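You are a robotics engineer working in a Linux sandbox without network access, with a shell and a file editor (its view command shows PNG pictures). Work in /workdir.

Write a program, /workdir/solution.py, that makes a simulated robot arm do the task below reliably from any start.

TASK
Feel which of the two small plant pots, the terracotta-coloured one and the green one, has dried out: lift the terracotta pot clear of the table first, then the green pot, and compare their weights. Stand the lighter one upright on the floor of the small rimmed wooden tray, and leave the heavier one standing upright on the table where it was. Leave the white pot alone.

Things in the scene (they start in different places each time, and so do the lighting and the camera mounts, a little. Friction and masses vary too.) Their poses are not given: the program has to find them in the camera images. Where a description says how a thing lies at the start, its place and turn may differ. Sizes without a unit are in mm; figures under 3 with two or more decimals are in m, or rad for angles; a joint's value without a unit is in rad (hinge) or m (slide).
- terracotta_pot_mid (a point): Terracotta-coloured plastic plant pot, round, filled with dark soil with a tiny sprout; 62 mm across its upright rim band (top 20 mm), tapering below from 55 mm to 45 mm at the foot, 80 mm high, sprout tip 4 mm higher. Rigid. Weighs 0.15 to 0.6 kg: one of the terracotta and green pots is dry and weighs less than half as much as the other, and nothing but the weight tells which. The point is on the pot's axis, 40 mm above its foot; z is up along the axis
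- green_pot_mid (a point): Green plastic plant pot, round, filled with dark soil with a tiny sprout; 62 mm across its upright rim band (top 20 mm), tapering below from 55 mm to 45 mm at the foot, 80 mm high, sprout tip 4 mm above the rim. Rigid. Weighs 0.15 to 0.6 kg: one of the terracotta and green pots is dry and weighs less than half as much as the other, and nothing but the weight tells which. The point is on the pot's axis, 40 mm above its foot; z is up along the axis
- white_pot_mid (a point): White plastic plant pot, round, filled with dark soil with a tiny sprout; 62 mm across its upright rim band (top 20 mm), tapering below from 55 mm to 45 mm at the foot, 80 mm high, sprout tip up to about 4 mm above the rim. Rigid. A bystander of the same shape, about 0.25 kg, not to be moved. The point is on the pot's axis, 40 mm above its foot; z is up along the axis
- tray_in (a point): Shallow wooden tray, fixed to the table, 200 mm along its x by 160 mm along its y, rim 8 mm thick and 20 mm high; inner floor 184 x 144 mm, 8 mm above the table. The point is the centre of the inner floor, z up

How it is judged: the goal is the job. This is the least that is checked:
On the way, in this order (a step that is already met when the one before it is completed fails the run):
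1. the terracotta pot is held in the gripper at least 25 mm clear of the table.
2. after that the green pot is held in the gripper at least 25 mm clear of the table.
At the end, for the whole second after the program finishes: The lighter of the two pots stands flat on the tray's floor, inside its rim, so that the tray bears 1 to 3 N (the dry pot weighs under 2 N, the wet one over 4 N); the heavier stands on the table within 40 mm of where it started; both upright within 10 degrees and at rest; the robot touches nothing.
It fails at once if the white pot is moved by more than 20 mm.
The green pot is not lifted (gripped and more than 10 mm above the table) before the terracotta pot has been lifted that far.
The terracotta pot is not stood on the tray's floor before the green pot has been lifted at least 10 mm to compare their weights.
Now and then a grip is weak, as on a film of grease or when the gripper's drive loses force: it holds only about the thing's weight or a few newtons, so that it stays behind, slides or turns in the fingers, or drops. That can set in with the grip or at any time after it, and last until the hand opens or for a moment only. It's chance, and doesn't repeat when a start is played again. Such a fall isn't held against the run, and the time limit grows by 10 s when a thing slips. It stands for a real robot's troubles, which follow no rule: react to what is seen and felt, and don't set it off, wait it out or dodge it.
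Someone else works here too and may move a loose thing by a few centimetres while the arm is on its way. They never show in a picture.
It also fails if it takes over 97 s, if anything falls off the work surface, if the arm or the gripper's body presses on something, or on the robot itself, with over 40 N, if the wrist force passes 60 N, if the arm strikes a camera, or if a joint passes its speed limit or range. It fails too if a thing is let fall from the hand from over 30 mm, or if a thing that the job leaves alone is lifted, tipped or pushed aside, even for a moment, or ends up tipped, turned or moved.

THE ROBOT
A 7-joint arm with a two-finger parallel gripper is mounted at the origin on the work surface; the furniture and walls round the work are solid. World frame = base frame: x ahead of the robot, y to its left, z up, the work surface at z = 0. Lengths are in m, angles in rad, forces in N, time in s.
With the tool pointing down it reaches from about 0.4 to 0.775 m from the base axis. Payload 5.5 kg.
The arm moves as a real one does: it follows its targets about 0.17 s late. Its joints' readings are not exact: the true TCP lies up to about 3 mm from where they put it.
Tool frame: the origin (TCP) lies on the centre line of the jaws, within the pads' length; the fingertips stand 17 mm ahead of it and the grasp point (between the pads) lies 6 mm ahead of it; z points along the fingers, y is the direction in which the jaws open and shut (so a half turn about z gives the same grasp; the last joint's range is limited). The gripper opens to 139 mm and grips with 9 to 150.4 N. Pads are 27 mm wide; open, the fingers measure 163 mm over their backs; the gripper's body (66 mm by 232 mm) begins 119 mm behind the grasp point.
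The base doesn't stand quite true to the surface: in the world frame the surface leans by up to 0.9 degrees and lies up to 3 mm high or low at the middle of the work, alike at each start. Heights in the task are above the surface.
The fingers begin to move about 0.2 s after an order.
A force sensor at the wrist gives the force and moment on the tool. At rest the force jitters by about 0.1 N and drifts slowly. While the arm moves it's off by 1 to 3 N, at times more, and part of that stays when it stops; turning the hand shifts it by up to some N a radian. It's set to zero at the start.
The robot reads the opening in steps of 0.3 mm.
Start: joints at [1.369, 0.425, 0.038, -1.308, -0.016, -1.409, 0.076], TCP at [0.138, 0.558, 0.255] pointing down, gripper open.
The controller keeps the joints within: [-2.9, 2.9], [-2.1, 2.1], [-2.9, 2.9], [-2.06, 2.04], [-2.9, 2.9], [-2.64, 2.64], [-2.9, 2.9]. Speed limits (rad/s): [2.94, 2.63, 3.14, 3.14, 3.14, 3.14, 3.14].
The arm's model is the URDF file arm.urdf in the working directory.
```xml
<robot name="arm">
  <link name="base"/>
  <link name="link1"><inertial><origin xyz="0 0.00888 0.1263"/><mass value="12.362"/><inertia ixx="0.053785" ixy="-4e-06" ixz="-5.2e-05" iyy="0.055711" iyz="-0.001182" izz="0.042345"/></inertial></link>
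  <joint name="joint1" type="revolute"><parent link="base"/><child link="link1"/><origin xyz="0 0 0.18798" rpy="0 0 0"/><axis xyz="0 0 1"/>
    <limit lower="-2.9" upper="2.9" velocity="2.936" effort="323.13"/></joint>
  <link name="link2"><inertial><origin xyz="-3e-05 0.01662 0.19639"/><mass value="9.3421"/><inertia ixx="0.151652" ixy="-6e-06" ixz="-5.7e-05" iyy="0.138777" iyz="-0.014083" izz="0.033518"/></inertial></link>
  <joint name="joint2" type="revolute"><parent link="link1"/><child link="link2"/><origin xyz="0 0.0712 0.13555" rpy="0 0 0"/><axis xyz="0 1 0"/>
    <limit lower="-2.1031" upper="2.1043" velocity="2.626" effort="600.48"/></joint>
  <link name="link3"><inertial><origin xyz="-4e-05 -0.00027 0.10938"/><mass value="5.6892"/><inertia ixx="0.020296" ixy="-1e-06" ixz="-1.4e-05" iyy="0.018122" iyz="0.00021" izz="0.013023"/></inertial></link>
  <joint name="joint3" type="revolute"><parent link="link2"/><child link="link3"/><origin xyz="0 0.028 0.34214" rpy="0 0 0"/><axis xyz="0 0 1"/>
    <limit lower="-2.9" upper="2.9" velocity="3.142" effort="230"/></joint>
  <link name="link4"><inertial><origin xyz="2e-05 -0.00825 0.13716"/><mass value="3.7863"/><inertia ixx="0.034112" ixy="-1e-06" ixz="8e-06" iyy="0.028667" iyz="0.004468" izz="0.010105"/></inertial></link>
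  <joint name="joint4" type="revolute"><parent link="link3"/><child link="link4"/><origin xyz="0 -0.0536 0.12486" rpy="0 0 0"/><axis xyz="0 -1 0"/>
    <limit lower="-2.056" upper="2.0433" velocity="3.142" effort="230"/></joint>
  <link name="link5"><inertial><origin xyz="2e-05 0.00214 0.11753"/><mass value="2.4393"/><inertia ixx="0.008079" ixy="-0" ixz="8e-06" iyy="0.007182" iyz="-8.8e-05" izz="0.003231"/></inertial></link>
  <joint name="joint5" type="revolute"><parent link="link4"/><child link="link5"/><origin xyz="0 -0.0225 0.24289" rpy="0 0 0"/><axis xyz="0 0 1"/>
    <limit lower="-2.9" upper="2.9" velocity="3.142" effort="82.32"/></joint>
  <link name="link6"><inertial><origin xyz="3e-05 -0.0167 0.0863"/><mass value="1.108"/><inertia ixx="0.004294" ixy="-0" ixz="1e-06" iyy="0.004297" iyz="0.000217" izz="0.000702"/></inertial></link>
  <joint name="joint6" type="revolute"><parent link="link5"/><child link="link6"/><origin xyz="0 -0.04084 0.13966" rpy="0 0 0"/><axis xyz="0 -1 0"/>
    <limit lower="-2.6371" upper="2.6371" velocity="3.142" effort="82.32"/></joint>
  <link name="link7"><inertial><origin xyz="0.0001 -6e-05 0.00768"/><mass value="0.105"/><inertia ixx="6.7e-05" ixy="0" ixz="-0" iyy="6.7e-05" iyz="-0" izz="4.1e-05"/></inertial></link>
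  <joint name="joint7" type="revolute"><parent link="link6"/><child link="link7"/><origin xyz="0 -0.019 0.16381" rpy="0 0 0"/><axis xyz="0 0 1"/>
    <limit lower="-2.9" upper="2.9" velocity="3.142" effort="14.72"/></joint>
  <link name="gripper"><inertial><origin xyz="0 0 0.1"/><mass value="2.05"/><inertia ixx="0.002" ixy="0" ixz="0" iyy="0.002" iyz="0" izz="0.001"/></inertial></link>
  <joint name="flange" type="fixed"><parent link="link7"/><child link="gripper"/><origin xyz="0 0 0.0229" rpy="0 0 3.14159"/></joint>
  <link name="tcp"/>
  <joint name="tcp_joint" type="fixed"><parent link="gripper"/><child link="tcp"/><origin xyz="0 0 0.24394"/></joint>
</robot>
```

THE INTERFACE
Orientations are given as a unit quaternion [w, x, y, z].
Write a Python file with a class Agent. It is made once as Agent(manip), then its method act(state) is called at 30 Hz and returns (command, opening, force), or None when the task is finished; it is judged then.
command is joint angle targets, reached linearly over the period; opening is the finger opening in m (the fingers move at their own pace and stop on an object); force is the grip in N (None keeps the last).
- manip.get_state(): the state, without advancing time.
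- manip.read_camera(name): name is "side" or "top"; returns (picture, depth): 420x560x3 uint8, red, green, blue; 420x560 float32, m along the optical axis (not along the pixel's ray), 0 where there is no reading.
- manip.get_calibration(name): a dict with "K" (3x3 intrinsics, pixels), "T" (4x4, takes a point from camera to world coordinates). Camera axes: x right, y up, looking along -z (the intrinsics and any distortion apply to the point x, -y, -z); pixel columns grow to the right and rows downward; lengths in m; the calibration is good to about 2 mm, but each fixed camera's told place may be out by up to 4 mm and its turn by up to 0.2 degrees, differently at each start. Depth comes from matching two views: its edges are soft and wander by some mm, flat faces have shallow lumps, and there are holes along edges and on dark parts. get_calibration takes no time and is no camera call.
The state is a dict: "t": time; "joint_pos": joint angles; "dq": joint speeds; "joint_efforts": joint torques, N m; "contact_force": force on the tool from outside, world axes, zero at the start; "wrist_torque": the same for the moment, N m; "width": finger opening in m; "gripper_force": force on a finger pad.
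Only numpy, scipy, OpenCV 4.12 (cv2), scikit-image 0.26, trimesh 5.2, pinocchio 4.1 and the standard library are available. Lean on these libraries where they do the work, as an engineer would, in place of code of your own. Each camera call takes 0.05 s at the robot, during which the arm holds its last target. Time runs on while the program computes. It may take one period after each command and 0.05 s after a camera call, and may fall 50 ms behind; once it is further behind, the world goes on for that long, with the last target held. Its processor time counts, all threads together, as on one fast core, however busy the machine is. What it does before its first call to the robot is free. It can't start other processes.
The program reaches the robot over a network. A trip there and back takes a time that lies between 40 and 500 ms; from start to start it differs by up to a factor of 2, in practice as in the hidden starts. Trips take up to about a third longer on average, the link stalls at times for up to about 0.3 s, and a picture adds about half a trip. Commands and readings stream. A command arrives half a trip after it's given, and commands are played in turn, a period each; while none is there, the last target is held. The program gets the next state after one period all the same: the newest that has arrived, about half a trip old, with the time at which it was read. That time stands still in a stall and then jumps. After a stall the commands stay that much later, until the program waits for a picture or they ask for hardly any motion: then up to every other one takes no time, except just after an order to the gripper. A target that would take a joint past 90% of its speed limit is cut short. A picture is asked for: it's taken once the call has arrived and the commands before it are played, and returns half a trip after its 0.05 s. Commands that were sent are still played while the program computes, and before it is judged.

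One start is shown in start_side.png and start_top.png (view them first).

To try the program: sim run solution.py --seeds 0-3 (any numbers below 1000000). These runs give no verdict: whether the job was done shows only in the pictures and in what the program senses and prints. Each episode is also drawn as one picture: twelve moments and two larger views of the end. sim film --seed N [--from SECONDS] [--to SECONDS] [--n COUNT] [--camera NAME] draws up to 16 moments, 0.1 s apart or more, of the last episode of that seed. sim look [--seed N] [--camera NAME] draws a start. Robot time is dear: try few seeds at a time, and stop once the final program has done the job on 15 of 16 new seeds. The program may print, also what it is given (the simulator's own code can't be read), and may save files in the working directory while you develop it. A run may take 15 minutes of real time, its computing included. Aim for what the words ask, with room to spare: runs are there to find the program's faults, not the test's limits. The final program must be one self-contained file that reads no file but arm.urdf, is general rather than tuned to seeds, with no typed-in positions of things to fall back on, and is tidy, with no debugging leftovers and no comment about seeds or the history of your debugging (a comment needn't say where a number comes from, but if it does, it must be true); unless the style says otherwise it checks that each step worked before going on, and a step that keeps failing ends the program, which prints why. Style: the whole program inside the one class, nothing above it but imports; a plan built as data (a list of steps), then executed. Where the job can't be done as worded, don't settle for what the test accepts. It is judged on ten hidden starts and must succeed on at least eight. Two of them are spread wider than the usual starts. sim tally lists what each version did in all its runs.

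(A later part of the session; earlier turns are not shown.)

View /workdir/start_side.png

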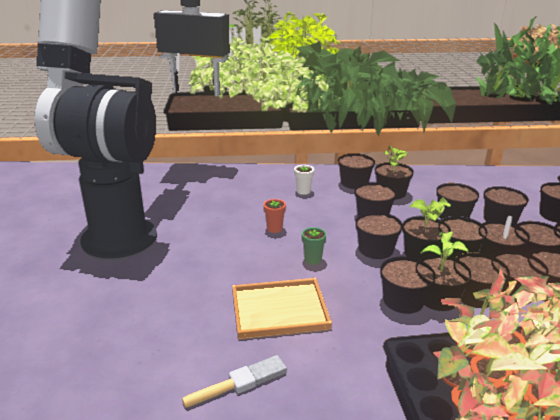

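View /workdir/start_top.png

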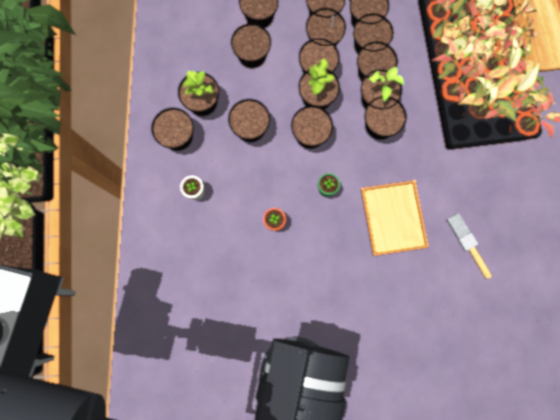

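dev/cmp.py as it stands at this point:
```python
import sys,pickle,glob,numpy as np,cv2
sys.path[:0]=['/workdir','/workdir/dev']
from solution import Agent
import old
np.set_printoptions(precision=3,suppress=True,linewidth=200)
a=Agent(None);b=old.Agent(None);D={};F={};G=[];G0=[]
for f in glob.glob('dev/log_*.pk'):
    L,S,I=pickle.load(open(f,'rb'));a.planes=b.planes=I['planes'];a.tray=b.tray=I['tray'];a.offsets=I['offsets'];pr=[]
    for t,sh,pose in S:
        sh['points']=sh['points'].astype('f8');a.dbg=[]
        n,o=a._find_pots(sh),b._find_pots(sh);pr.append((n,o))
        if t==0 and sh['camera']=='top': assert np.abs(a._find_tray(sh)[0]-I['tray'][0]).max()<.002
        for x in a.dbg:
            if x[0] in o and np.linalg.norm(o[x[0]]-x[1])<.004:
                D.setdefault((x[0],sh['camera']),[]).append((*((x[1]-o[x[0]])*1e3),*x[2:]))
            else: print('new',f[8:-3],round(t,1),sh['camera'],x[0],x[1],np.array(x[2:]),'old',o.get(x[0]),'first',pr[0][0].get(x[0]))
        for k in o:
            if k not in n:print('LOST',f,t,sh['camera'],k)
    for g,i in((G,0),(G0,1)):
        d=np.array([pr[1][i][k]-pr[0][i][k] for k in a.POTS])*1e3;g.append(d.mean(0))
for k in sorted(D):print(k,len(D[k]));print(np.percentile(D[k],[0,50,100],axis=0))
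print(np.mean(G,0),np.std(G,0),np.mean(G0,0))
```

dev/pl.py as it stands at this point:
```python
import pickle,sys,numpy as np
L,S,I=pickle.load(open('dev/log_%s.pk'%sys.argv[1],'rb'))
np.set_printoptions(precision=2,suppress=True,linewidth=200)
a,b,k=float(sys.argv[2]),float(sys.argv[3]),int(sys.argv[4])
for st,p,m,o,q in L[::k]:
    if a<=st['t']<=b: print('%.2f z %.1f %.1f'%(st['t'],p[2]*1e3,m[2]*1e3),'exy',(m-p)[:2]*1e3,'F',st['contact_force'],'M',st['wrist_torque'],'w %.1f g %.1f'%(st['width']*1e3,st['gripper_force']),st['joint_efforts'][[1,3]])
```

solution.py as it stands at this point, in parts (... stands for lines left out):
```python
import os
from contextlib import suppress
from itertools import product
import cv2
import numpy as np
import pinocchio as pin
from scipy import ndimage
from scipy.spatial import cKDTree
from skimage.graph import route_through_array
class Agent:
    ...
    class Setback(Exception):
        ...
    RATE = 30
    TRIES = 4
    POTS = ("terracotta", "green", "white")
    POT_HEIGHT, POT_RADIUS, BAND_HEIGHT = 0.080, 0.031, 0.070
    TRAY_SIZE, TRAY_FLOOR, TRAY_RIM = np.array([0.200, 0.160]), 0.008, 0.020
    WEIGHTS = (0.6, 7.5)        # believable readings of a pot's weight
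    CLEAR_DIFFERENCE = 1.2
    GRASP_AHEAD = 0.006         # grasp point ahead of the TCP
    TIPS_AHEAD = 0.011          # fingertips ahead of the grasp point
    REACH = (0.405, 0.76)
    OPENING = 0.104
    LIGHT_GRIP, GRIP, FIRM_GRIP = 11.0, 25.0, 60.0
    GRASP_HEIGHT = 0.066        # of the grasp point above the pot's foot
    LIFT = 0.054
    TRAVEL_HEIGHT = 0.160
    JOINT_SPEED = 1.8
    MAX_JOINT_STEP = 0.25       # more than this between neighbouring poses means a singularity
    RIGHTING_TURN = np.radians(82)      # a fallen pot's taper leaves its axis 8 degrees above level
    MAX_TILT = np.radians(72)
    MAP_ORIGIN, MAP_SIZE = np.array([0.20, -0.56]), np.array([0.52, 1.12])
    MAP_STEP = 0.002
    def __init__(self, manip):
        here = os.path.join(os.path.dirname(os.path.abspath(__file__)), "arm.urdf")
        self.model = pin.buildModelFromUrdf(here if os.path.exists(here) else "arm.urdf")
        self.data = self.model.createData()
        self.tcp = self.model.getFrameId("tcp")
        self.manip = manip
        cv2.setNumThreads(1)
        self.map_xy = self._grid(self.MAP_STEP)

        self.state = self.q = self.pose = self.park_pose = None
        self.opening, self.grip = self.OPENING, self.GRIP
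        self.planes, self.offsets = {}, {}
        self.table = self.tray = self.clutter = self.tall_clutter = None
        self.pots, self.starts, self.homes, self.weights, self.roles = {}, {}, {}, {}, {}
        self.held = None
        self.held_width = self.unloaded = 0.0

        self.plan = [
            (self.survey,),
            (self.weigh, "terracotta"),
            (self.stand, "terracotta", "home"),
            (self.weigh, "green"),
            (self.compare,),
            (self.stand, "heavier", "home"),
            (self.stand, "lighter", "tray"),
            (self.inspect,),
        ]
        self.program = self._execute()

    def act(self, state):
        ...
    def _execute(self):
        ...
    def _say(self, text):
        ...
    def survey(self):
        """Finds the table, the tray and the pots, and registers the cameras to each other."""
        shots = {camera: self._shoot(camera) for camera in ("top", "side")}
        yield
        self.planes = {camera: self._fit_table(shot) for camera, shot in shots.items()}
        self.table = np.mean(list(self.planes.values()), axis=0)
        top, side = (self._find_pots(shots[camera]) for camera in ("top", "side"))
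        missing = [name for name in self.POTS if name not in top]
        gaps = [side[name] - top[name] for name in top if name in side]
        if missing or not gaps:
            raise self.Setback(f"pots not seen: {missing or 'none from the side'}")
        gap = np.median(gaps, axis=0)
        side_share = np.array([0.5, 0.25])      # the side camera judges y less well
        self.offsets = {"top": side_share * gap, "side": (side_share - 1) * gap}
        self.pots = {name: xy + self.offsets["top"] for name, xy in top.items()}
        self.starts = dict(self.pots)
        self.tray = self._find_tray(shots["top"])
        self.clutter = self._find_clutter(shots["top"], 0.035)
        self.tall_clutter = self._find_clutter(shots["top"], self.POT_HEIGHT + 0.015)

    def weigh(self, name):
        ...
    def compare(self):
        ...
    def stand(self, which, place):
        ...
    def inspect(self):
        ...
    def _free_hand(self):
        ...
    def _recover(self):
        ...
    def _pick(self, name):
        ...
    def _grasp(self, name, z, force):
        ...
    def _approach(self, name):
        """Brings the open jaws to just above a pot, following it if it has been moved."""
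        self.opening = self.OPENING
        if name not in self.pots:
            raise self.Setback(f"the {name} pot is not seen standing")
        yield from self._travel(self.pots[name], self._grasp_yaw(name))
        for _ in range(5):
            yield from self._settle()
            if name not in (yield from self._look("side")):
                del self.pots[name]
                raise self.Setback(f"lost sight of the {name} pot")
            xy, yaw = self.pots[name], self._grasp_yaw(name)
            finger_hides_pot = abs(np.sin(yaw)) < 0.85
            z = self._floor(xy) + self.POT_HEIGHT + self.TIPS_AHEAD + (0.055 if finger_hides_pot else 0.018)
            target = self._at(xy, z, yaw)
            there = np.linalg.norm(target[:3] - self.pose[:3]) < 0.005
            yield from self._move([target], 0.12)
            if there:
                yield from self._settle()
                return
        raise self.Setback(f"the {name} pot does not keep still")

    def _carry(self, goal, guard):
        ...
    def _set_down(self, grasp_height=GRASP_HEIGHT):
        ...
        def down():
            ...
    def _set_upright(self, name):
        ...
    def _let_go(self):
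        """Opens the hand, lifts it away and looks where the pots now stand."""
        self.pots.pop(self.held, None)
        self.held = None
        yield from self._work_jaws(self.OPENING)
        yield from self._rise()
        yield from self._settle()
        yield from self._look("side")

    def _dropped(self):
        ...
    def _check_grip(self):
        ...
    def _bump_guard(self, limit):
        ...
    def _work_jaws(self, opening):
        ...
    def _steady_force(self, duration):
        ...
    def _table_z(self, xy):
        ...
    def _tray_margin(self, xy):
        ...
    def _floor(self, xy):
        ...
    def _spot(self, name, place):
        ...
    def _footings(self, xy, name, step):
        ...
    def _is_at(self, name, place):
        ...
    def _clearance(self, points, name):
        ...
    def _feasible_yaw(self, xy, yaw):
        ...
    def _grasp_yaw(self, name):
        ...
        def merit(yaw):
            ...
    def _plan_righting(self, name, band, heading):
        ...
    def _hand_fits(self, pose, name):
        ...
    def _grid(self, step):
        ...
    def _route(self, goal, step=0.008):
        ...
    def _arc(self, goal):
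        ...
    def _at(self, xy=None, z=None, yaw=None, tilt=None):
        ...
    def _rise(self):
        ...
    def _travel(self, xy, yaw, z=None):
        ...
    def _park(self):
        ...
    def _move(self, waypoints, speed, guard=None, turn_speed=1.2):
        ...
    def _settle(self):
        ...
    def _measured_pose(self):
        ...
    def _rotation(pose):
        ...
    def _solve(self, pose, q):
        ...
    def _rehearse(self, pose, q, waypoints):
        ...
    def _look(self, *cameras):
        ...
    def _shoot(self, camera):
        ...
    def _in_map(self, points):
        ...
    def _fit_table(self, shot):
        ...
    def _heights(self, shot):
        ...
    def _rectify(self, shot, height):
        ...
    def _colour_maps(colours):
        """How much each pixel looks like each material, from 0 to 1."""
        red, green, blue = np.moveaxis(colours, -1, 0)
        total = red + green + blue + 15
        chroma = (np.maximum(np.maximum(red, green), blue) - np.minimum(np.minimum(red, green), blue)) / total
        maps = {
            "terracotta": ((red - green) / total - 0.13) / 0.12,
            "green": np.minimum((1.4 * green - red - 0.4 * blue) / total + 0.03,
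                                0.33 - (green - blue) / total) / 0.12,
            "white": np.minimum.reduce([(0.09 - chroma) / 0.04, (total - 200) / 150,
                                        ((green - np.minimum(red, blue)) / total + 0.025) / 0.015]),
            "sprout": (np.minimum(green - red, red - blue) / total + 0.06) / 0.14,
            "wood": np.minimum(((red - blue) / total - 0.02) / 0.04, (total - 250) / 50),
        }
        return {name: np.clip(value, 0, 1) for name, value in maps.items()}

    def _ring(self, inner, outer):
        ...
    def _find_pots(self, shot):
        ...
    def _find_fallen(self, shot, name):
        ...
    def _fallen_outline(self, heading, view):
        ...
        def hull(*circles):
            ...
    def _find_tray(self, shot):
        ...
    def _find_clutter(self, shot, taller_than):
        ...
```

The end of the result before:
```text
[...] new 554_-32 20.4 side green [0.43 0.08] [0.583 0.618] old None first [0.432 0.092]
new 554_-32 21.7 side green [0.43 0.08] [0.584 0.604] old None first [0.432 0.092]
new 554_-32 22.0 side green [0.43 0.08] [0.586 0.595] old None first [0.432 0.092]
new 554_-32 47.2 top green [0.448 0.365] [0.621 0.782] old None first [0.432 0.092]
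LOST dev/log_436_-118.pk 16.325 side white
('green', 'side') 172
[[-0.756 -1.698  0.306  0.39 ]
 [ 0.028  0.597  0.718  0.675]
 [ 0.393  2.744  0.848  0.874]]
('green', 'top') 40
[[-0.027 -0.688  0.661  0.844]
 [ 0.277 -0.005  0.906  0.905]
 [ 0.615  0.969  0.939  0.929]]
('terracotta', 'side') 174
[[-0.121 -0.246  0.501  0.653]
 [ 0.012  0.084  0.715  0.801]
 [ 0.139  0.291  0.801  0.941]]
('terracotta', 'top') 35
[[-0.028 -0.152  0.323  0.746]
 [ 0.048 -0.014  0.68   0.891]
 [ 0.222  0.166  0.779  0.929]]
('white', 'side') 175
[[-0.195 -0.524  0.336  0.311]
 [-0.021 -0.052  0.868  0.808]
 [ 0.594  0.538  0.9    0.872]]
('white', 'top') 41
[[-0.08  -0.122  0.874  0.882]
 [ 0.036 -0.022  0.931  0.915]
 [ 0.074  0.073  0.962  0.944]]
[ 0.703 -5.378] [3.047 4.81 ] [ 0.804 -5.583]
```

```bash
cd /workdir; python - <<'E'
s=open('solution.py').read()
def sub(a,b):
    global s
    assert s.count(a)==1,a
    s=s.replace(a,b)
sub('((red - green) / total - 0.13) / 0.12,','np.minimum((red - green - 28) / 45, ((red - green) / total - 0.08) / 0.10),')
open('solution.py','w').write(s)
E
OMP_NUM_THREADS=1 python dev/cmp.py | grep -v 554_
python - <<'E'
import re
s=open('solution.py').read()
s=re.sub(r' +self\.dbg.*\n','',s)
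def sub(a,b):
    global s
    assert s.count(a)==1,a
    s=s.replace(a,b)
sub('''            if name not in (yield from self._look("side")):
''','''            seen = yield from self._look("side")
            if name not in seen and name not in self.hard_to_see:
                self.hard_to_see.add(name)      # from now on the view from above may have to do
''')
sub('        self.held = None\n        self.held_width','        self.hard_to_see = set()\n        self.held = None\n        self.held_width')
sub('if name not in top]','if name not in top | side]')
sub('''        self.pots = {name: xy + self.offsets["top"] for name, xy in top.items()}
''','''        self.pots = {name: top[name] + self.offsets["top"] if name in top else side[name] + self.offsets["side"]
                     for name in self.POTS}
''')
open('solution.py','w').write(s)
E
cat > dev/fl.py <<'E'
import sys,pickle,numpy as np
sys.path[:0]=['/workdir']
from solution import Agent
from scipy.spatial import cKDTree
a=Agent(None);a.clutter=cKDTree([[9,9]])
for i in('560_115','445_30','526_161'):
    L,S,I=pickle.load(open('dev/log_%s.pk'%i,'rb'));a.planes=I['planes'];a.tray=I['tray'];a.offsets=I['offsets'];a.table=I['table']
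    sh=[x for x in S if x[1]['camera']=='top'][-1][1];sh['points']=sh['points'].astype('f8')
    print(a._find_fallen(sh,'terracotta'))
    try: print(a._find_fallen(sh,'green'))
    except a.Setback as e: print(e)
E
python dev/fl.py; cat solution.py
```

```text
LOST dev/log_445_30.pk 3.1417 side green
LOST dev/log_445_30.pk 4.5167 side green
LOST dev/log_436_-118.pk 16.325 side white
('green', 'side') 172
[[-0.756 -1.698  0.306  0.39 ]
 [ 0.028  0.597  0.718  0.675]
 [ 0.393  2.744  0.848  0.874]]
('green', 'top') 40
[[-0.027 -0.688  0.661  0.844]
 [ 0.277 -0.005  0.906  0.905]
 [ 0.615  0.969  0.939  0.929]]
('terracotta', 'side') 174
[[-0.55   0.004  0.537  0.676]
 [ 0.009  1.19   0.754  0.867]
 [ 0.505  2.973  0.819  0.941]]
('terracotta', 'top') 35
[[-0.282 -0.995  0.685  0.746]
 [ 0.552 -0.218  0.895  0.905]
 [ 1.09   0.688  0.929  0.952]]
('white', 'side') 175
[[-0.195 -0.524  0.336  0.311]
 [-0.021 -0.052  0.868  0.808]
 [ 0.594  0.538  0.9    0.872]]
('white', 'top') 41
[[-0.08  -0.122  0.874  0.882]
 [ 0.036 -0.022  0.931  0.915]
 [ 0.074  0.073  0.962  0.944]]
[ 0.54  -4.842] [3.026 4.849] [ 0.804 -5.583]
(array([0.54842114, 0.15181285, 0.02570418]), np.float64(1.0471975511965976))
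the green pot is not to be seen
(array([0.50072845, 0.07271821, 0.02744476]), np.float64(0.6108652381980153))
the green pot is not to be seen
(array([0.53101592, 0.13591516, 0.02984862]), np.float64(4.1887902047863905))
the green pot is not to be seen
import os
from contextlib import suppress
from itertools import product

import cv2
import numpy as np
import pinocchio as pin
from scipy import ndimage
from scipy.spatial import cKDTree
from skimage.graph import route_through_array


class Agent:
    """Weighs the terracotta and the green pot and stands the lighter one in the tray.

    The plan is a list of steps. Each step is a generator that yields once per control period
    and raises Setback when its check fails; the hand is then freed and the step tried again.
    A pose is [x, y, z, yaw, tilt] of the grasp point, tilt being about the jaws' axis.
    """

    class Setback(Exception):
        """A step did not have the intended result."""

    RATE = 30
    TRIES = 4

    POTS = ("terracotta", "green", "white")
    POT_HEIGHT, POT_RADIUS, BAND_HEIGHT = 0.080, 0.031, 0.070
    TRAY_SIZE, TRAY_FLOOR, TRAY_RIM = np.array([0.200, 0.160]), 0.008, 0.020
    WEIGHTS = (0.6, 7.5)        # believable readings of a pot's weight
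    CLEAR_DIFFERENCE = 1.2

    GRASP_AHEAD = 0.006         # grasp point ahead of the TCP
    TIPS_AHEAD = 0.011          # fingertips ahead of the grasp point
    REACH = (0.405, 0.76)
    OPENING = 0.104
    LIGHT_GRIP, GRIP, FIRM_GRIP = 11.0, 25.0, 60.0
    GRASP_HEIGHT = 0.066        # of the grasp point above the pot's foot
    LIFT = 0.054
    TRAVEL_HEIGHT = 0.160
    JOINT_SPEED = 1.8
    MAX_JOINT_STEP = 0.25       # more than this between neighbouring poses means a singularity
    RIGHTING_TURN = np.radians(82)      # a fallen pot's taper leaves its axis 8 degrees above level
    MAX_TILT = np.radians(72)

    MAP_ORIGIN, MAP_SIZE = np.array([0.20, -0.56]), np.array([0.52, 1.12])
    MAP_STEP = 0.002

    def __init__(self, manip):
        here = os.path.join(os.path.dirname(os.path.abspath(__file__)), "arm.urdf")
        self.model = pin.buildModelFromUrdf(here if os.path.exists(here) else "arm.urdf")
        self.data = self.model.createData()
        self.tcp = self.model.getFrameId("tcp")
        self.manip = manip
        cv2.setNumThreads(1)
        self.map_xy = self._grid(self.MAP_STEP)

        self.state = self.q = self.pose = self.park_pose = None
        self.opening, self.grip = self.OPENING, self.GRIP
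        self.planes, self.offsets = {}, {}
        self.table = self.tray = self.clutter = self.tall_clutter = None
        self.pots, self.starts, self.homes, self.weights, self.roles = {}, {}, {}, {}, {}
        self.hard_to_see = set()
        self.held = None
        self.held_width = self.unloaded = 0.0

        self.plan = [
            (self.survey,),
            (self.weigh, "terracotta"),
            (self.stand, "terracotta", "home"),
            (self.weigh, "green"),
            (self.compare,),
            (self.stand, "heavier", "home"),
            (self.stand, "lighter", "tray"),
            (self.inspect,),
        ]
        self.program = self._execute()

    def act(self, state):
        self.state = state
        if self.q is None:
            self.q = np.array(state["joint_pos"], float)
            self.pose = self._measured_pose()
            self.park_pose = self.pose.copy()
        try:
            next(self.program)
        except StopIteration:
            return None
        return self.q.copy(), self.opening, self.grip

    def _execute(self):
        for step, *args in self.plan:
            label = " ".join([step.__name__, *args])
            for attempt in range(self.TRIES):
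                try:
                    if attempt:
                        yield from self._recover()
                    yield from step(*args)
                    break
                except self.Setback as why:
                    self._say(f"{label}: {why}")
            else:
                self._say(f"giving up: '{label}' failed {self.TRIES} times")
                if self.held:
                    with suppress(self.Setback):
                        yield from self._free_hand()
                return
        self._say("done")

    def _say(self, text):
        print(f"[{self.state['t']:5.1f} s] {text}")

    # ---------------------------------------------------------------- steps

    def survey(self):
        """Finds the table, the tray and the pots, and registers the cameras to each other."""
        shots = {camera: self._shoot(camera) for camera in ("top", "side")}
        yield
        self.planes = {camera: self._fit_table(shot) for camera, shot in shots.items()}
        self.table = np.mean(list(self.planes.values()), axis=0)
        top, side = (self._find_pots(shots[camera]) for camera in ("top", "side"))
        missing = [name for name in self.POTS if name not in top | side]
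        gaps = [side[name] - top[name] for name in top if name in side]
        if missing or not gaps:
            raise self.Setback(f"pots not seen: {missing or 'none from the side'}")
        gap = np.median(gaps, axis=0)
        side_share = np.array([0.5, 0.25])      # the side camera judges y less well
        self.offsets = {"top": side_share * gap, "side": (side_share - 1) * gap}
        self.pots = {name: top[name] + self.offsets["top"] if name in top else side[name] + self.offsets["side"]
                     for name in self.POTS}
        self.starts = dict(self.pots)
        self.tray = self._find_tray(shots["top"])
        self.clutter = self._find_clutter(shots["top"], 0.035)
        self.tall_clutter = self._find_clutter(shots["top"], self.POT_HEIGHT + 0.015)

    def weigh(self, name):
        """Lifts a pot clear of the table and notes its weight; the pot stays in the hand."""
        yield from self._pick(name)
        weight = self.unloaded - (yield from self._steady_force(0.5))
        self._check_grip()
        if not self.WEIGHTS[0] < weight < self.WEIGHTS[1]:
            raise self.Setback(f"{weight:.2f} N is not the weight of a pot")
        self.weights[name] = weight
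        self._say(f"the {name} pot weighs {weight:.2f} N")

    def compare(self):
        """Names the lighter and the heavier pot; if they felt alike, the next try weighs both again."""
        for name in ("terracotta", "green"):
            if name not in self.weights:
                if self.held:
                    yield from self.stand(self.held, "home")
                yield from self.weigh(name)
        lighter, heavier = sorted(self.weights, key=self.weights.get)
        if self.weights[heavier] - self.weights[lighter] < self.CLEAR_DIFFERENCE:
            self.weights = {}
            raise self.Setback("the two pots felt too much alike")
        self.roles = {"lighter": lighter, "heavier": heavier}
        self._say(f"the {lighter} pot is the dry one")

    def stand(self, which, place):
        """Stands a pot in the tray or at its home on the table, unless it is there already."""
        name = self.roles.get(which, which)
        if self.held != name:
            if self._is_at(name, place):
                return
            yield from self._pick(name)
        yield from self._carry(self._spot(name, place), self._check_grip)
        yield from self._set_down()
        if not self._is_at(name, place):
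            raise self.Setback(f"the {name} pot is not seen standing in its place")

    def inspect(self):
        """Moves the arm out of the way and checks the result from above."""
        yield from self._park()
        for name in self.roles.values():
            self.pots.pop(name, None)
        yield from self._look("side", "top")
        for role, place in (("heavier", "home"), ("lighter", "tray")):
            if not self._is_at(self.roles[role], place):
                yield from self.stand(role, place)
                yield from self._park()

    def _free_hand(self):
        """Stands the pot on the nearest free place if it is still held, and opens the hand."""
        yield from self._settle()
        if self.held and not self._dropped():
            yield from self._carry(self._footings(self.pose[:2], self.held, 0.01)[0], self._dropped)
            yield from self._set_down()
        else:
            yield from self._let_go()

    def _recover(self):
        """Frees the hand, finds the pots again and stands up one that has fallen over."""
        if self.clutter is None:
            return
        yield from self._free_hand()
        if any(name not in self.pots for name in self.POTS):
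            yield from self._park()
            yield from self._look("side", "top")
        for name in self.POTS[:2]:
            if name not in self.pots:
                yield from self._set_upright(name)

    # ---------------------------------------------------------------- handling

    def _pick(self, name):
        yield from self._approach(name)
        xy = self.pots[name]
        # If someone has shifted the pot, its home is halfway: close to both places where it stood.
        shifted = np.linalg.norm(xy - self.starts[name]) > 0.015
        self.homes.setdefault(name, (xy + self.starts[name]) / 2 if shifted else self.pose[:2].copy())
        grasp_z = self._floor(xy) + self.GRASP_HEIGHT
        yield from self._grasp(name, grasp_z, self.GRIP)
        yield from self._move([self._at(z=grasp_z + self.LIFT)], 0.06, self._check_grip)
        yield from self._settle()
        self._check_grip()

    def _grasp(self, name, z, force):
        """Lowers the open jaws round a pot's rim band and closes them."""
        if (yield from self._move([self._at(z=z)], 0.035, self._bump_guard(6.0))):
            yield from self._move([self._at(z=self._measured_pose()[2] + 0.02)], 0.15)
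            raise self.Setback("the fingers met something on the way down")
        yield from self._settle()
        self.unloaded = yield from self._steady_force(0.4)
        self.grip = force
        yield from self._work_jaws(0.0)
        width = self.state["width"]
        if abs(width - 2 * self.POT_RADIUS) > 0.009:
            self.pots.pop(name, None)
            raise self.Setback(f"the jaws closed to {width * 1e3:.0f} mm")
        self.held, self.held_width = name, width

    def _approach(self, name):
        """Brings the open jaws to just above a pot, following it if it has been moved."""
        self.opening = self.OPENING
        if name not in self.pots:
            raise self.Setback(f"the {name} pot is not seen standing")
        yield from self._travel(self.pots[name], self._grasp_yaw(name))
        for _ in range(5):
            yield from self._settle()
            seen = yield from self._look("side")
            if name not in seen and name not in self.hard_to_see:
                self.hard_to_see.add(name)      # from now on the view from above may have to do
                del self.pots[name]
                raise self.Setback(f"lost sight of the {name} pot")
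            xy, yaw = self.pots[name], self._grasp_yaw(name)
            finger_hides_pot = abs(np.sin(yaw)) < 0.85
            z = self._floor(xy) + self.POT_HEIGHT + self.TIPS_AHEAD + (0.055 if finger_hides_pot else 0.018)
            target = self._at(xy, z, yaw)
            there = np.linalg.norm(target[:3] - self.pose[:3]) < 0.005
            yield from self._move([target], 0.12)
            if there:
                yield from self._settle()
                return
        raise self.Setback(f"the {name} pot does not keep still")

    def _carry(self, goal, guard):
        """Takes the held pot round the other pots, low down, so that a drop is a short one."""
        if np.linalg.norm(goal - self.pose[:2]) < 0.002:
            return
        yield from self._look("side")
        route, clearance = self._route(goal)
        z = self._floor(self.pose[:2]) + self.GRASP_HEIGHT + self.LIFT
        if clearance < 0.015:
            route, z = self._arc(goal), z + self.POT_HEIGHT - 0.02
        yaws = np.linspace(self.pose[3], self._feasible_yaw(goal, self.pose[3]), len(route))
        yield from self._move([self._at(z=z)], 0.06, guard)
        yield from self._move([self._at(xy, z, yaw) for xy, yaw in zip(route, yaws)], 0.13, guard)

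    def _set_down(self, grasp_height=GRASP_HEIGHT):
        """Lowers the held pot until it is felt to stand, and lets go.

        The pot may have slid down in the fingers, so the whole last stretch is felt for. The arm
        is stiff and its readings late; with the light grip the fingers slide before the force grows.
        """
        standing_z = self._floor(self.pose[:2]) + grasp_height
        yield from self._move([self._at(z=min(self.pose[2], standing_z + 0.027))], 0.06, self._dropped)
        self.grip = self.LIGHT_GRIP
        yield from self._settle()
        hanging = yield from self._steady_force(0.15)

        def down():
            return self._dropped() or self.state["contact_force"][2] > hanging + 2.8

        for height, speed in ((0.003, 0.014), (-0.008, 0.003), (-0.008, 0.003)):
            if (yield from self._move([self._at(z=min(self.pose[2], standing_z + height))], speed, down)):
                yield from self._move([self._at(z=self._measured_pose()[2])], 0.05)
                if self._dropped() or (yield from self._steady_force(0.2)) > hanging + 1.0:
                    break
        yield from self._let_go()

    def _set_upright(self, name):
        """Picks a fallen pot up by its rim band with the hand tilted, and stands it up."""
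        band, heading = self._find_fallen(self._shoot("top"), name)
        self._say(f"the {name} pot has fallen over")
        grasp, turn = self._plan_righting(name, band, heading)
        yield from self._travel(grasp[:2], grasp[3])
        yield from self._move([self._at(tilt=grasp[4])], 0.12, turn_speed=0.8)
        yield from self._move([self._at(z=grasp[2] + 0.055)], 0.12)
        yield from self._grasp(name, grasp[2], self.FIRM_GRIP)
        yield from self._move(turn, 0.10, self._dropped, turn_speed=0.7)
< truncated lines 336-490 >
...     radius = np.linalg.norm(cells, axis=-1)
        cost = 1 + 30 * np.clip(1 - room / 0.05, 0, None) ** 2
        cost[(radius < self.REACH[0]) | (radius > self.REACH[1])] += 1000
        ends = [np.clip(np.round((xy - self.MAP_ORIGIN) / step).astype(int), 0, np.array(cost.shape) - 1)
                for xy in (self.pose[:2], goal)]
        indices, _ = route_through_array(cost, *ends)
        route = cells[tuple(np.transpose(indices))]
        route = ndimage.gaussian_filter1d(route, 1.5, axis=0, mode="nearest")
        route = np.vstack([route[2:-2], goal])
        return route, self._clearance(route, self.held).min() - self.POT_RADIUS

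    def _arc(self, goal):
        """Points on a sweep round the base from the hand to a goal."""
        polar = [(np.linalg.norm(xy), np.arctan2(xy[1], xy[0])) for xy in (self.pose[:2], goal)]
        radius, bearing = np.linspace(*polar, 21)[1:].T
        return np.column_stack([radius * np.cos(bearing), radius * np.sin(bearing)])

    # ---------------------------------------------------------------- motion

    def _at(self, xy=None, z=None, yaw=None, tilt=None):
        """The present target pose with some parts replaced."""
        pose = self.pose.copy()
        for index, value in ((slice(0, 2), xy), (2, z), (3, yaw), (4, tilt)):
            if value is not None:
                pose[index] = value
        return pose

    def _rise(self):
        z = self._table_z(self.pose[:2]) + self.TRAVEL_HEIGHT
        if self.pose[2] < z - 0.005:
            yield from self._move([self._at(z=z)], 0.15)

    def _travel(self, xy, yaw, z=None):
        """Sweeps the empty hand to above a point; it changes height at the lower end of the way."""
        yield from self._rise()
        z = self._table_z(xy) + self.TRAVEL_HEIGHT if z is None else z
        route = self._arc(xy)
        share = np.linspace(0, 1, len(route) + 1)[1:]
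        climb = share ** 3 if z < self.pose[2] else 1 - (1 - share) ** 3
        heights = self.pose[2] + (z - self.pose[2]) * climb
        yaws = self.pose[3] + (yaw - self.pose[3]) * share
        yield from self._move([self._at(*parts, 0.0) for parts in zip(route, heights, yaws)], 0.40)

    def _park(self):
        yield from self._travel(self.park_pose[:2], self.park_pose[3], self.park_pose[2])
        yield from self._settle()

    def _move(self, waypoints, speed, guard=None, turn_speed=1.2):
        """Runs smoothly through poses. Returns True if the guard stopped the move."""
        path = np.array([self.pose, *waypoints])
        steps = np.diff(path, axis=0)
        durations = np.maximum(np.linalg.norm(steps[:, :3], axis=1) / speed,
                               np.abs(steps[:, 3:]).max(axis=1) / turn_speed)
        ticks = np.concatenate([[0], np.cumsum(durations)]) * self.RATE
        if ticks[-1] < 1e-3:
            return False
        window = np.hanning(int(8 + 30 * speed))
        samples = np.arange(1 - len(window), np.ceil(ticks[-1]) + len(window))
        poses = np.column_stack([np.convolve(np.interp(samples, ticks, part), window / window.sum(), "valid")
                                 for part in path.T])
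        for pose in poses:
            if guard and guard():
                return True
            q = self._solve(pose, self.q)
            if q is None or np.abs(q - self.q).max() > self.MAX_JOINT_STEP:
                raise self.Setback(f"the arm cannot reach {np.round(pose, 3)}")
            self.pose = pose
            periods = int(np.abs(q - self.q).max() * self.RATE / self.JOINT_SPEED) + 1
            for self.q in np.linspace(self.q, q, periods + 1)[1:]:
                yield
        return False

    def _settle(self):
        """Waits until the arm is reported to be at rest at its target."""
        for _ in range(2 * self.RATE):
            error = np.abs(self.state["joint_pos"] - self.q).max()
            if error < 0.002 and np.abs(self.state["dq"]).max() < 0.006:
                return
            yield

    def _measured_pose(self):
        pin.framesForwardKinematics(self.model, self.data, np.asarray(self.state["joint_pos"], float))
        frame = self.data.oMf[self.tcp]
        yaw = np.arctan2(frame.rotation[1, 0], frame.rotation[0, 0])
        return np.array([*frame.act(np.array([0, 0, self.GRASP_AHEAD])), yaw, 0.0])

    @staticmethod
    def _rotation(pose):
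        return pin.rpy.rpyToMatrix(np.pi, pose[4], pose[3])

    def _solve(self, pose, q):
        """Joint angles for a pose, near the given ones, or None."""
        rotation = self._rotation(pose)
        position = pose[:3] - self.GRASP_AHEAD * rotation[:, 2]
        for _ in range(15):
            jacobian = pin.computeFrameJacobian(self.model, self.data, q, self.tcp, pin.LOCAL_WORLD_ALIGNED)
            frame = pin.updateFramePlacement(self.model, self.data, self.tcp)
            error = np.concatenate([position - frame.translation, pin.log3(rotation @ frame.rotation.T)])
            if np.abs(error).max() < 1e-5:
                break
            step = jacobian.T @ np.linalg.solve(jacobian @ jacobian.T + 1e-5 * np.eye(6), error)
            q = np.clip(q + step, self.model.lowerPositionLimit + 0.02, self.model.upperPositionLimit - 0.02)
        return q if np.abs(error).max() < 0.002 else None

    def _rehearse(self, pose, q, waypoints):
        """The joint angles at the end of a path, or None if the arm cannot follow it smoothly."""
        for target in waypoints:
            count = int(np.max(np.abs(target - pose) / [0.015, 0.015, 0.015, 0.1, 0.1])) + 1
            for between in np.linspace(pose, target, count + 1)[1:]:
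                last, q = q, self._solve(between, q)
                if q is None or np.abs(q - last).max() > self.MAX_JOINT_STEP:
                    return None
            pose = target
        return q

    # ---------------------------------------------------------------- vision

    def _look(self, *cameras):
        """Updates where the pots stand, later cameras taking precedence. Returns those seen."""
        seen = {}
        for camera in cameras:
            found = self._find_pots(self._shoot(camera))
            seen.update({name: xy + self.offsets[camera] for name, xy in found.items() if name != self.held})
        self.pots.update(seen)
        yield
        return seen

    def _shoot(self, camera):
        picture, depth = self.manip.read_camera(camera)
        calibration = self.manip.get_calibration(camera)
        K, T = np.asarray(calibration["K"]), np.asarray(calibration["T"])
        rows, columns = np.indices(depth.shape)
        rays = np.stack([(columns - K[0, 2]) / K[0, 0], (K[1, 2] - rows) / K[1, 1], -np.ones(depth.shape)], -1)
        points = (rays * np.where(depth > 0, depth, np.nan)[..., None]) @ T[:3, :3].T + T[:3, 3]
        return {"camera": camera, "picture": picture, "points": points, "K": K, "T": T}

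    def _in_map(self, points):
        inside = points[..., :2] - self.MAP_ORIGIN
        return np.all((inside > 0) & (inside < self.MAP_SIZE), axis=-1)

    def _fit_table(self, shot):
        """The table's plane z = a x + b y + c as one camera sees it."""
        points = shot["points"][::2, ::2]
        points = points[self._in_map(points) & (np.abs(points[..., 2]) < 0.03)]
        design = np.column_stack([points[:, :2], np.ones(len(points))])
        inliers = np.ones(len(points), bool)
        for tolerance in (0.010, 0.006, 0.005, 0.005):
            plane = np.linalg.lstsq(design[inliers], points[inliers, 2], rcond=None)[0]
            inliers = np.abs(design @ plane - points[:, 2]) < tolerance
        return plane

    def _heights(self, shot):
        plane, points = self.planes[shot["camera"]], shot["points"]
        return points[..., 2] - points[..., :2] @ plane[:2] - plane[2]

    def _rectify(self, shot, height):
        """Colours and measured heights, projected onto the map at a height above the table."""
        plane, K, T = self.planes[shot["camera"]], shot["K"], shot["T"]
        z = self.map_xy @ plane[:2] + plane[2] + height
        local = (np.dstack([self.map_xy, z]) - T[:3, 3]) @ T[:3, :3]
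        columns = (K[0, 2] - K[0, 0] * local[..., 0] / local[..., 2]).astype(np.float32)
        rows = (K[1, 2] + K[1, 1] * local[..., 1] / local[..., 2]).astype(np.float32)
        return (cv2.remap(shot["picture"], columns, rows, cv2.INTER_CUBIC).astype(np.float32),
                cv2.remap(self._heights(shot).astype(np.float32), columns, rows, cv2.INTER_NEAREST))

    @staticmethod
    def _colour_maps(colours):
        """How much each pixel looks like each material, from 0 to 1."""
        red, green, blue = np.moveaxis(colours, -1, 0)
        total = red + green + blue + 15
        chroma = (np.maximum(np.maximum(red, green), blue) - np.minimum(np.minimum(red, green), blue)) / total
        maps = {
            "terracotta": np.minimum((red - green - 28) / 45, ((red - green) / total - 0.08) / 0.10),
            "green": np.minimum((1.4 * green - red - 0.4 * blue) / total + 0.03,
                                0.33 - (green - blue) / total) / 0.12,
            "white": np.minimum.reduce([(0.09 - chroma) / 0.04, (total - 200) / 150,
                                        ((green - np.minimum(red, blue)) / total + 0.025) / 0.015]),
            "sprout": (np.minimum(green - red, red - blue) / total + 0.06) / 0.14,
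            "wood": np.minimum(((red - blue) / total - 0.02) / 0.04, (total - 250) / 50),
        }
        return {name: np.clip(value, 0, 1) for name, value in maps.items()}

    def _ring(self, inner, outer):
        """A filter that averages the map over a ring."""
        radius = np.hypot(*np.mgrid[-21:22, -21:22]) * self.MAP_STEP
        ring = np.clip(np.minimum(radius - inner, outer - radius) / self.MAP_STEP + 0.5, 0, 1)
        return (ring / ring.sum()).astype(np.float32)

    def _find_pots(self, shot):
        """The upright pots: a ring of the pot's colour round soil and a sprout, at rim height."""
        rim_height = self.POT_HEIGHT
        if self.tray is not None:
            rim_height += self.TRAY_FLOOR * (self._tray_margin(self.map_xy) > 0.008)
        colours, heights = self._rectify(shot, rim_height)
        maps = self._colour_maps(colours)
        level = (np.abs(heights - rim_height + 0.005) < 0.016).astype(np.float32)
        plausible = ((cv2.filter2D(level, -1, self._ring(0, 0.018)) > 0.5)
                     & (cv2.filter2D(maps["sprout"], -1, self._ring(0, 0.012) - self._ring(0.016, 0.022)) > 0.25))
        rim = self._ring(0.025, 0.031) - 0.75 * self._ring(0.015, 0.022) - 0.25 * self._ring(0.034, 0.040)
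        scores = np.array([cv2.filter2D(maps[name], -1, rim) * plausible for name in self.POTS])
        scores[scores < ndimage.maximum_filter(scores.max(axis=0), 15) - 0.15] = 0
        found = {}
        for name, score in zip(self.POTS, scores):
            best = score.max()
            if best > 0.28:
                labels, _ = ndimage.label(score > 0.85 * best)
                peak = labels == labels.flat[score.argmax()]
                found[name] = np.average(self.map_xy[peak], axis=0, weights=score[peak] - 0.85 * best)
        return found

    def _find_fallen(self, shot, name):
        """Where a fallen pot's rim band is, and the heading from its foot to its rim."""
        colours, heights = self._rectify(shot, self.POT_RADIUS)
        paint = self._colour_maps(colours)[name] * ~(np.abs(heights - 0.04) > 0.04)
        blob = cv2.filter2D(paint, -1, self._ring(0, 0.026)) * (self.clutter.query(
            self.map_xy, distance_upper_bound=0.02)[0] > 0.02)
        if blob.max() < 0.6:
            raise self.Setback(f"the {name} pot is not to be seen")
        cell = np.unravel_index(blob.argmax(), blob.shape)
        window = tuple(slice(max(index - 60, 0), index + 60) for index in cell)
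        view = shot["T"][:3, 3] - [*self.map_xy[cell], self.POT_RADIUS]
        headings = np.radians(np.arange(0, 360, 5))
        scores = np.array([cv2.filter2D(paint[window] - 0.5, -1, self._fallen_outline(heading, view))
                           for heading in headings])
        turn, *cell = np.unravel_index(scores.argmax(), scores.shape)
        xy = self.map_xy[window][tuple(cell)]
        summit = np.nanpercentile(heights[np.linalg.norm(self.map_xy - xy, axis=-1) < 0.012], 75)
        xy = xy + self.offsets[shot["camera"]]
        z = max(self._floor(xy) + self.POT_RADIUS, self._table_z(xy) + summit - self.POT_RADIUS)
        return np.array([*xy, z]), headings[turn]

    def _fallen_outline(self, heading, view):
        """The painted parts of a fallen pot as they show on the map, centred on its rim band."""
        frame = pin.rpy.rpyToMatrix(0, self.RIGHTING_TURN, heading)
        angles = np.linspace(0, 2 * np.pi, 24)

        def hull(*circles):
            points = np.vstack([np.column_stack([radius * np.cos(angles), radius * np.sin(angles),
                                                 np.full(len(angles), height - self.BAND_HEIGHT)])
                                for radius, height in circles]) @ frame.T
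            cells = (points[:, :2] - points[:, 2:] * view[:2] / view[2]) / self.MAP_STEP + 45
            return cv2.convexHull(np.round(cells[:, ::-1]).astype(np.int32))

        outline = np.zeros((91, 91), np.float32)
        cv2.fillConvexPoly(outline, hull((0.0225, 0.0), (0.0275, 0.06)), 1)
        cv2.fillConvexPoly(outline, hull((self.POT_RADIUS, 0.06), (self.POT_RADIUS, self.POT_HEIGHT)), 1)
        if frame[:, 2] @ view > 0:
            cv2.fillConvexPoly(outline, hull((0.024, self.POT_HEIGHT)), 0)
        return outline

    def _find_tray(self, shot):
        """The tray's centre and axes (long one first): a low, wooden rectangle of the right size."""
        colours, heights = self._rectify(shot, self.TRAY_RIM)
        wood = (self._colour_maps(colours)["wood"] > 0.5) & ~(np.abs(heights - 0.01) > 0.03)
        labels, _ = ndimage.label(ndimage.binary_opening(wood, iterations=6))
        for label in range(1, labels.max() + 1):
            outline = (self.map_xy[labels == label] * 1e3).astype(np.float32)
            centre, size, angle = cv2.minAreaRect(outline)
            angle = np.radians(angle if size[0] > size[1] else angle + 90)
            if np.abs(np.sort(size)[::-1] / 1e3 - self.TRAY_SIZE).max() < 0.025:
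                axes = np.array([[np.cos(angle), np.sin(angle)], [-np.sin(angle), np.cos(angle)]])
                return np.array(centre) / 1e3 + self.offsets["top"], axes
        raise self.Setback("the tray is not seen")

    def _find_clutter(self, shot, taller_than):
        """Where things other than the three pots rise above a height, for distance queries."""
        heights = self._heights(shot)
        points = shot["points"][ndimage.binary_opening((heights > taller_than) & (heights < 0.22))][:, :2]
        for xy in self.pots.values():
            points = points[np.linalg.norm(points - xy, axis=1) > self.POT_RADIUS + 0.025]
        return cKDTree(points[::3])
```

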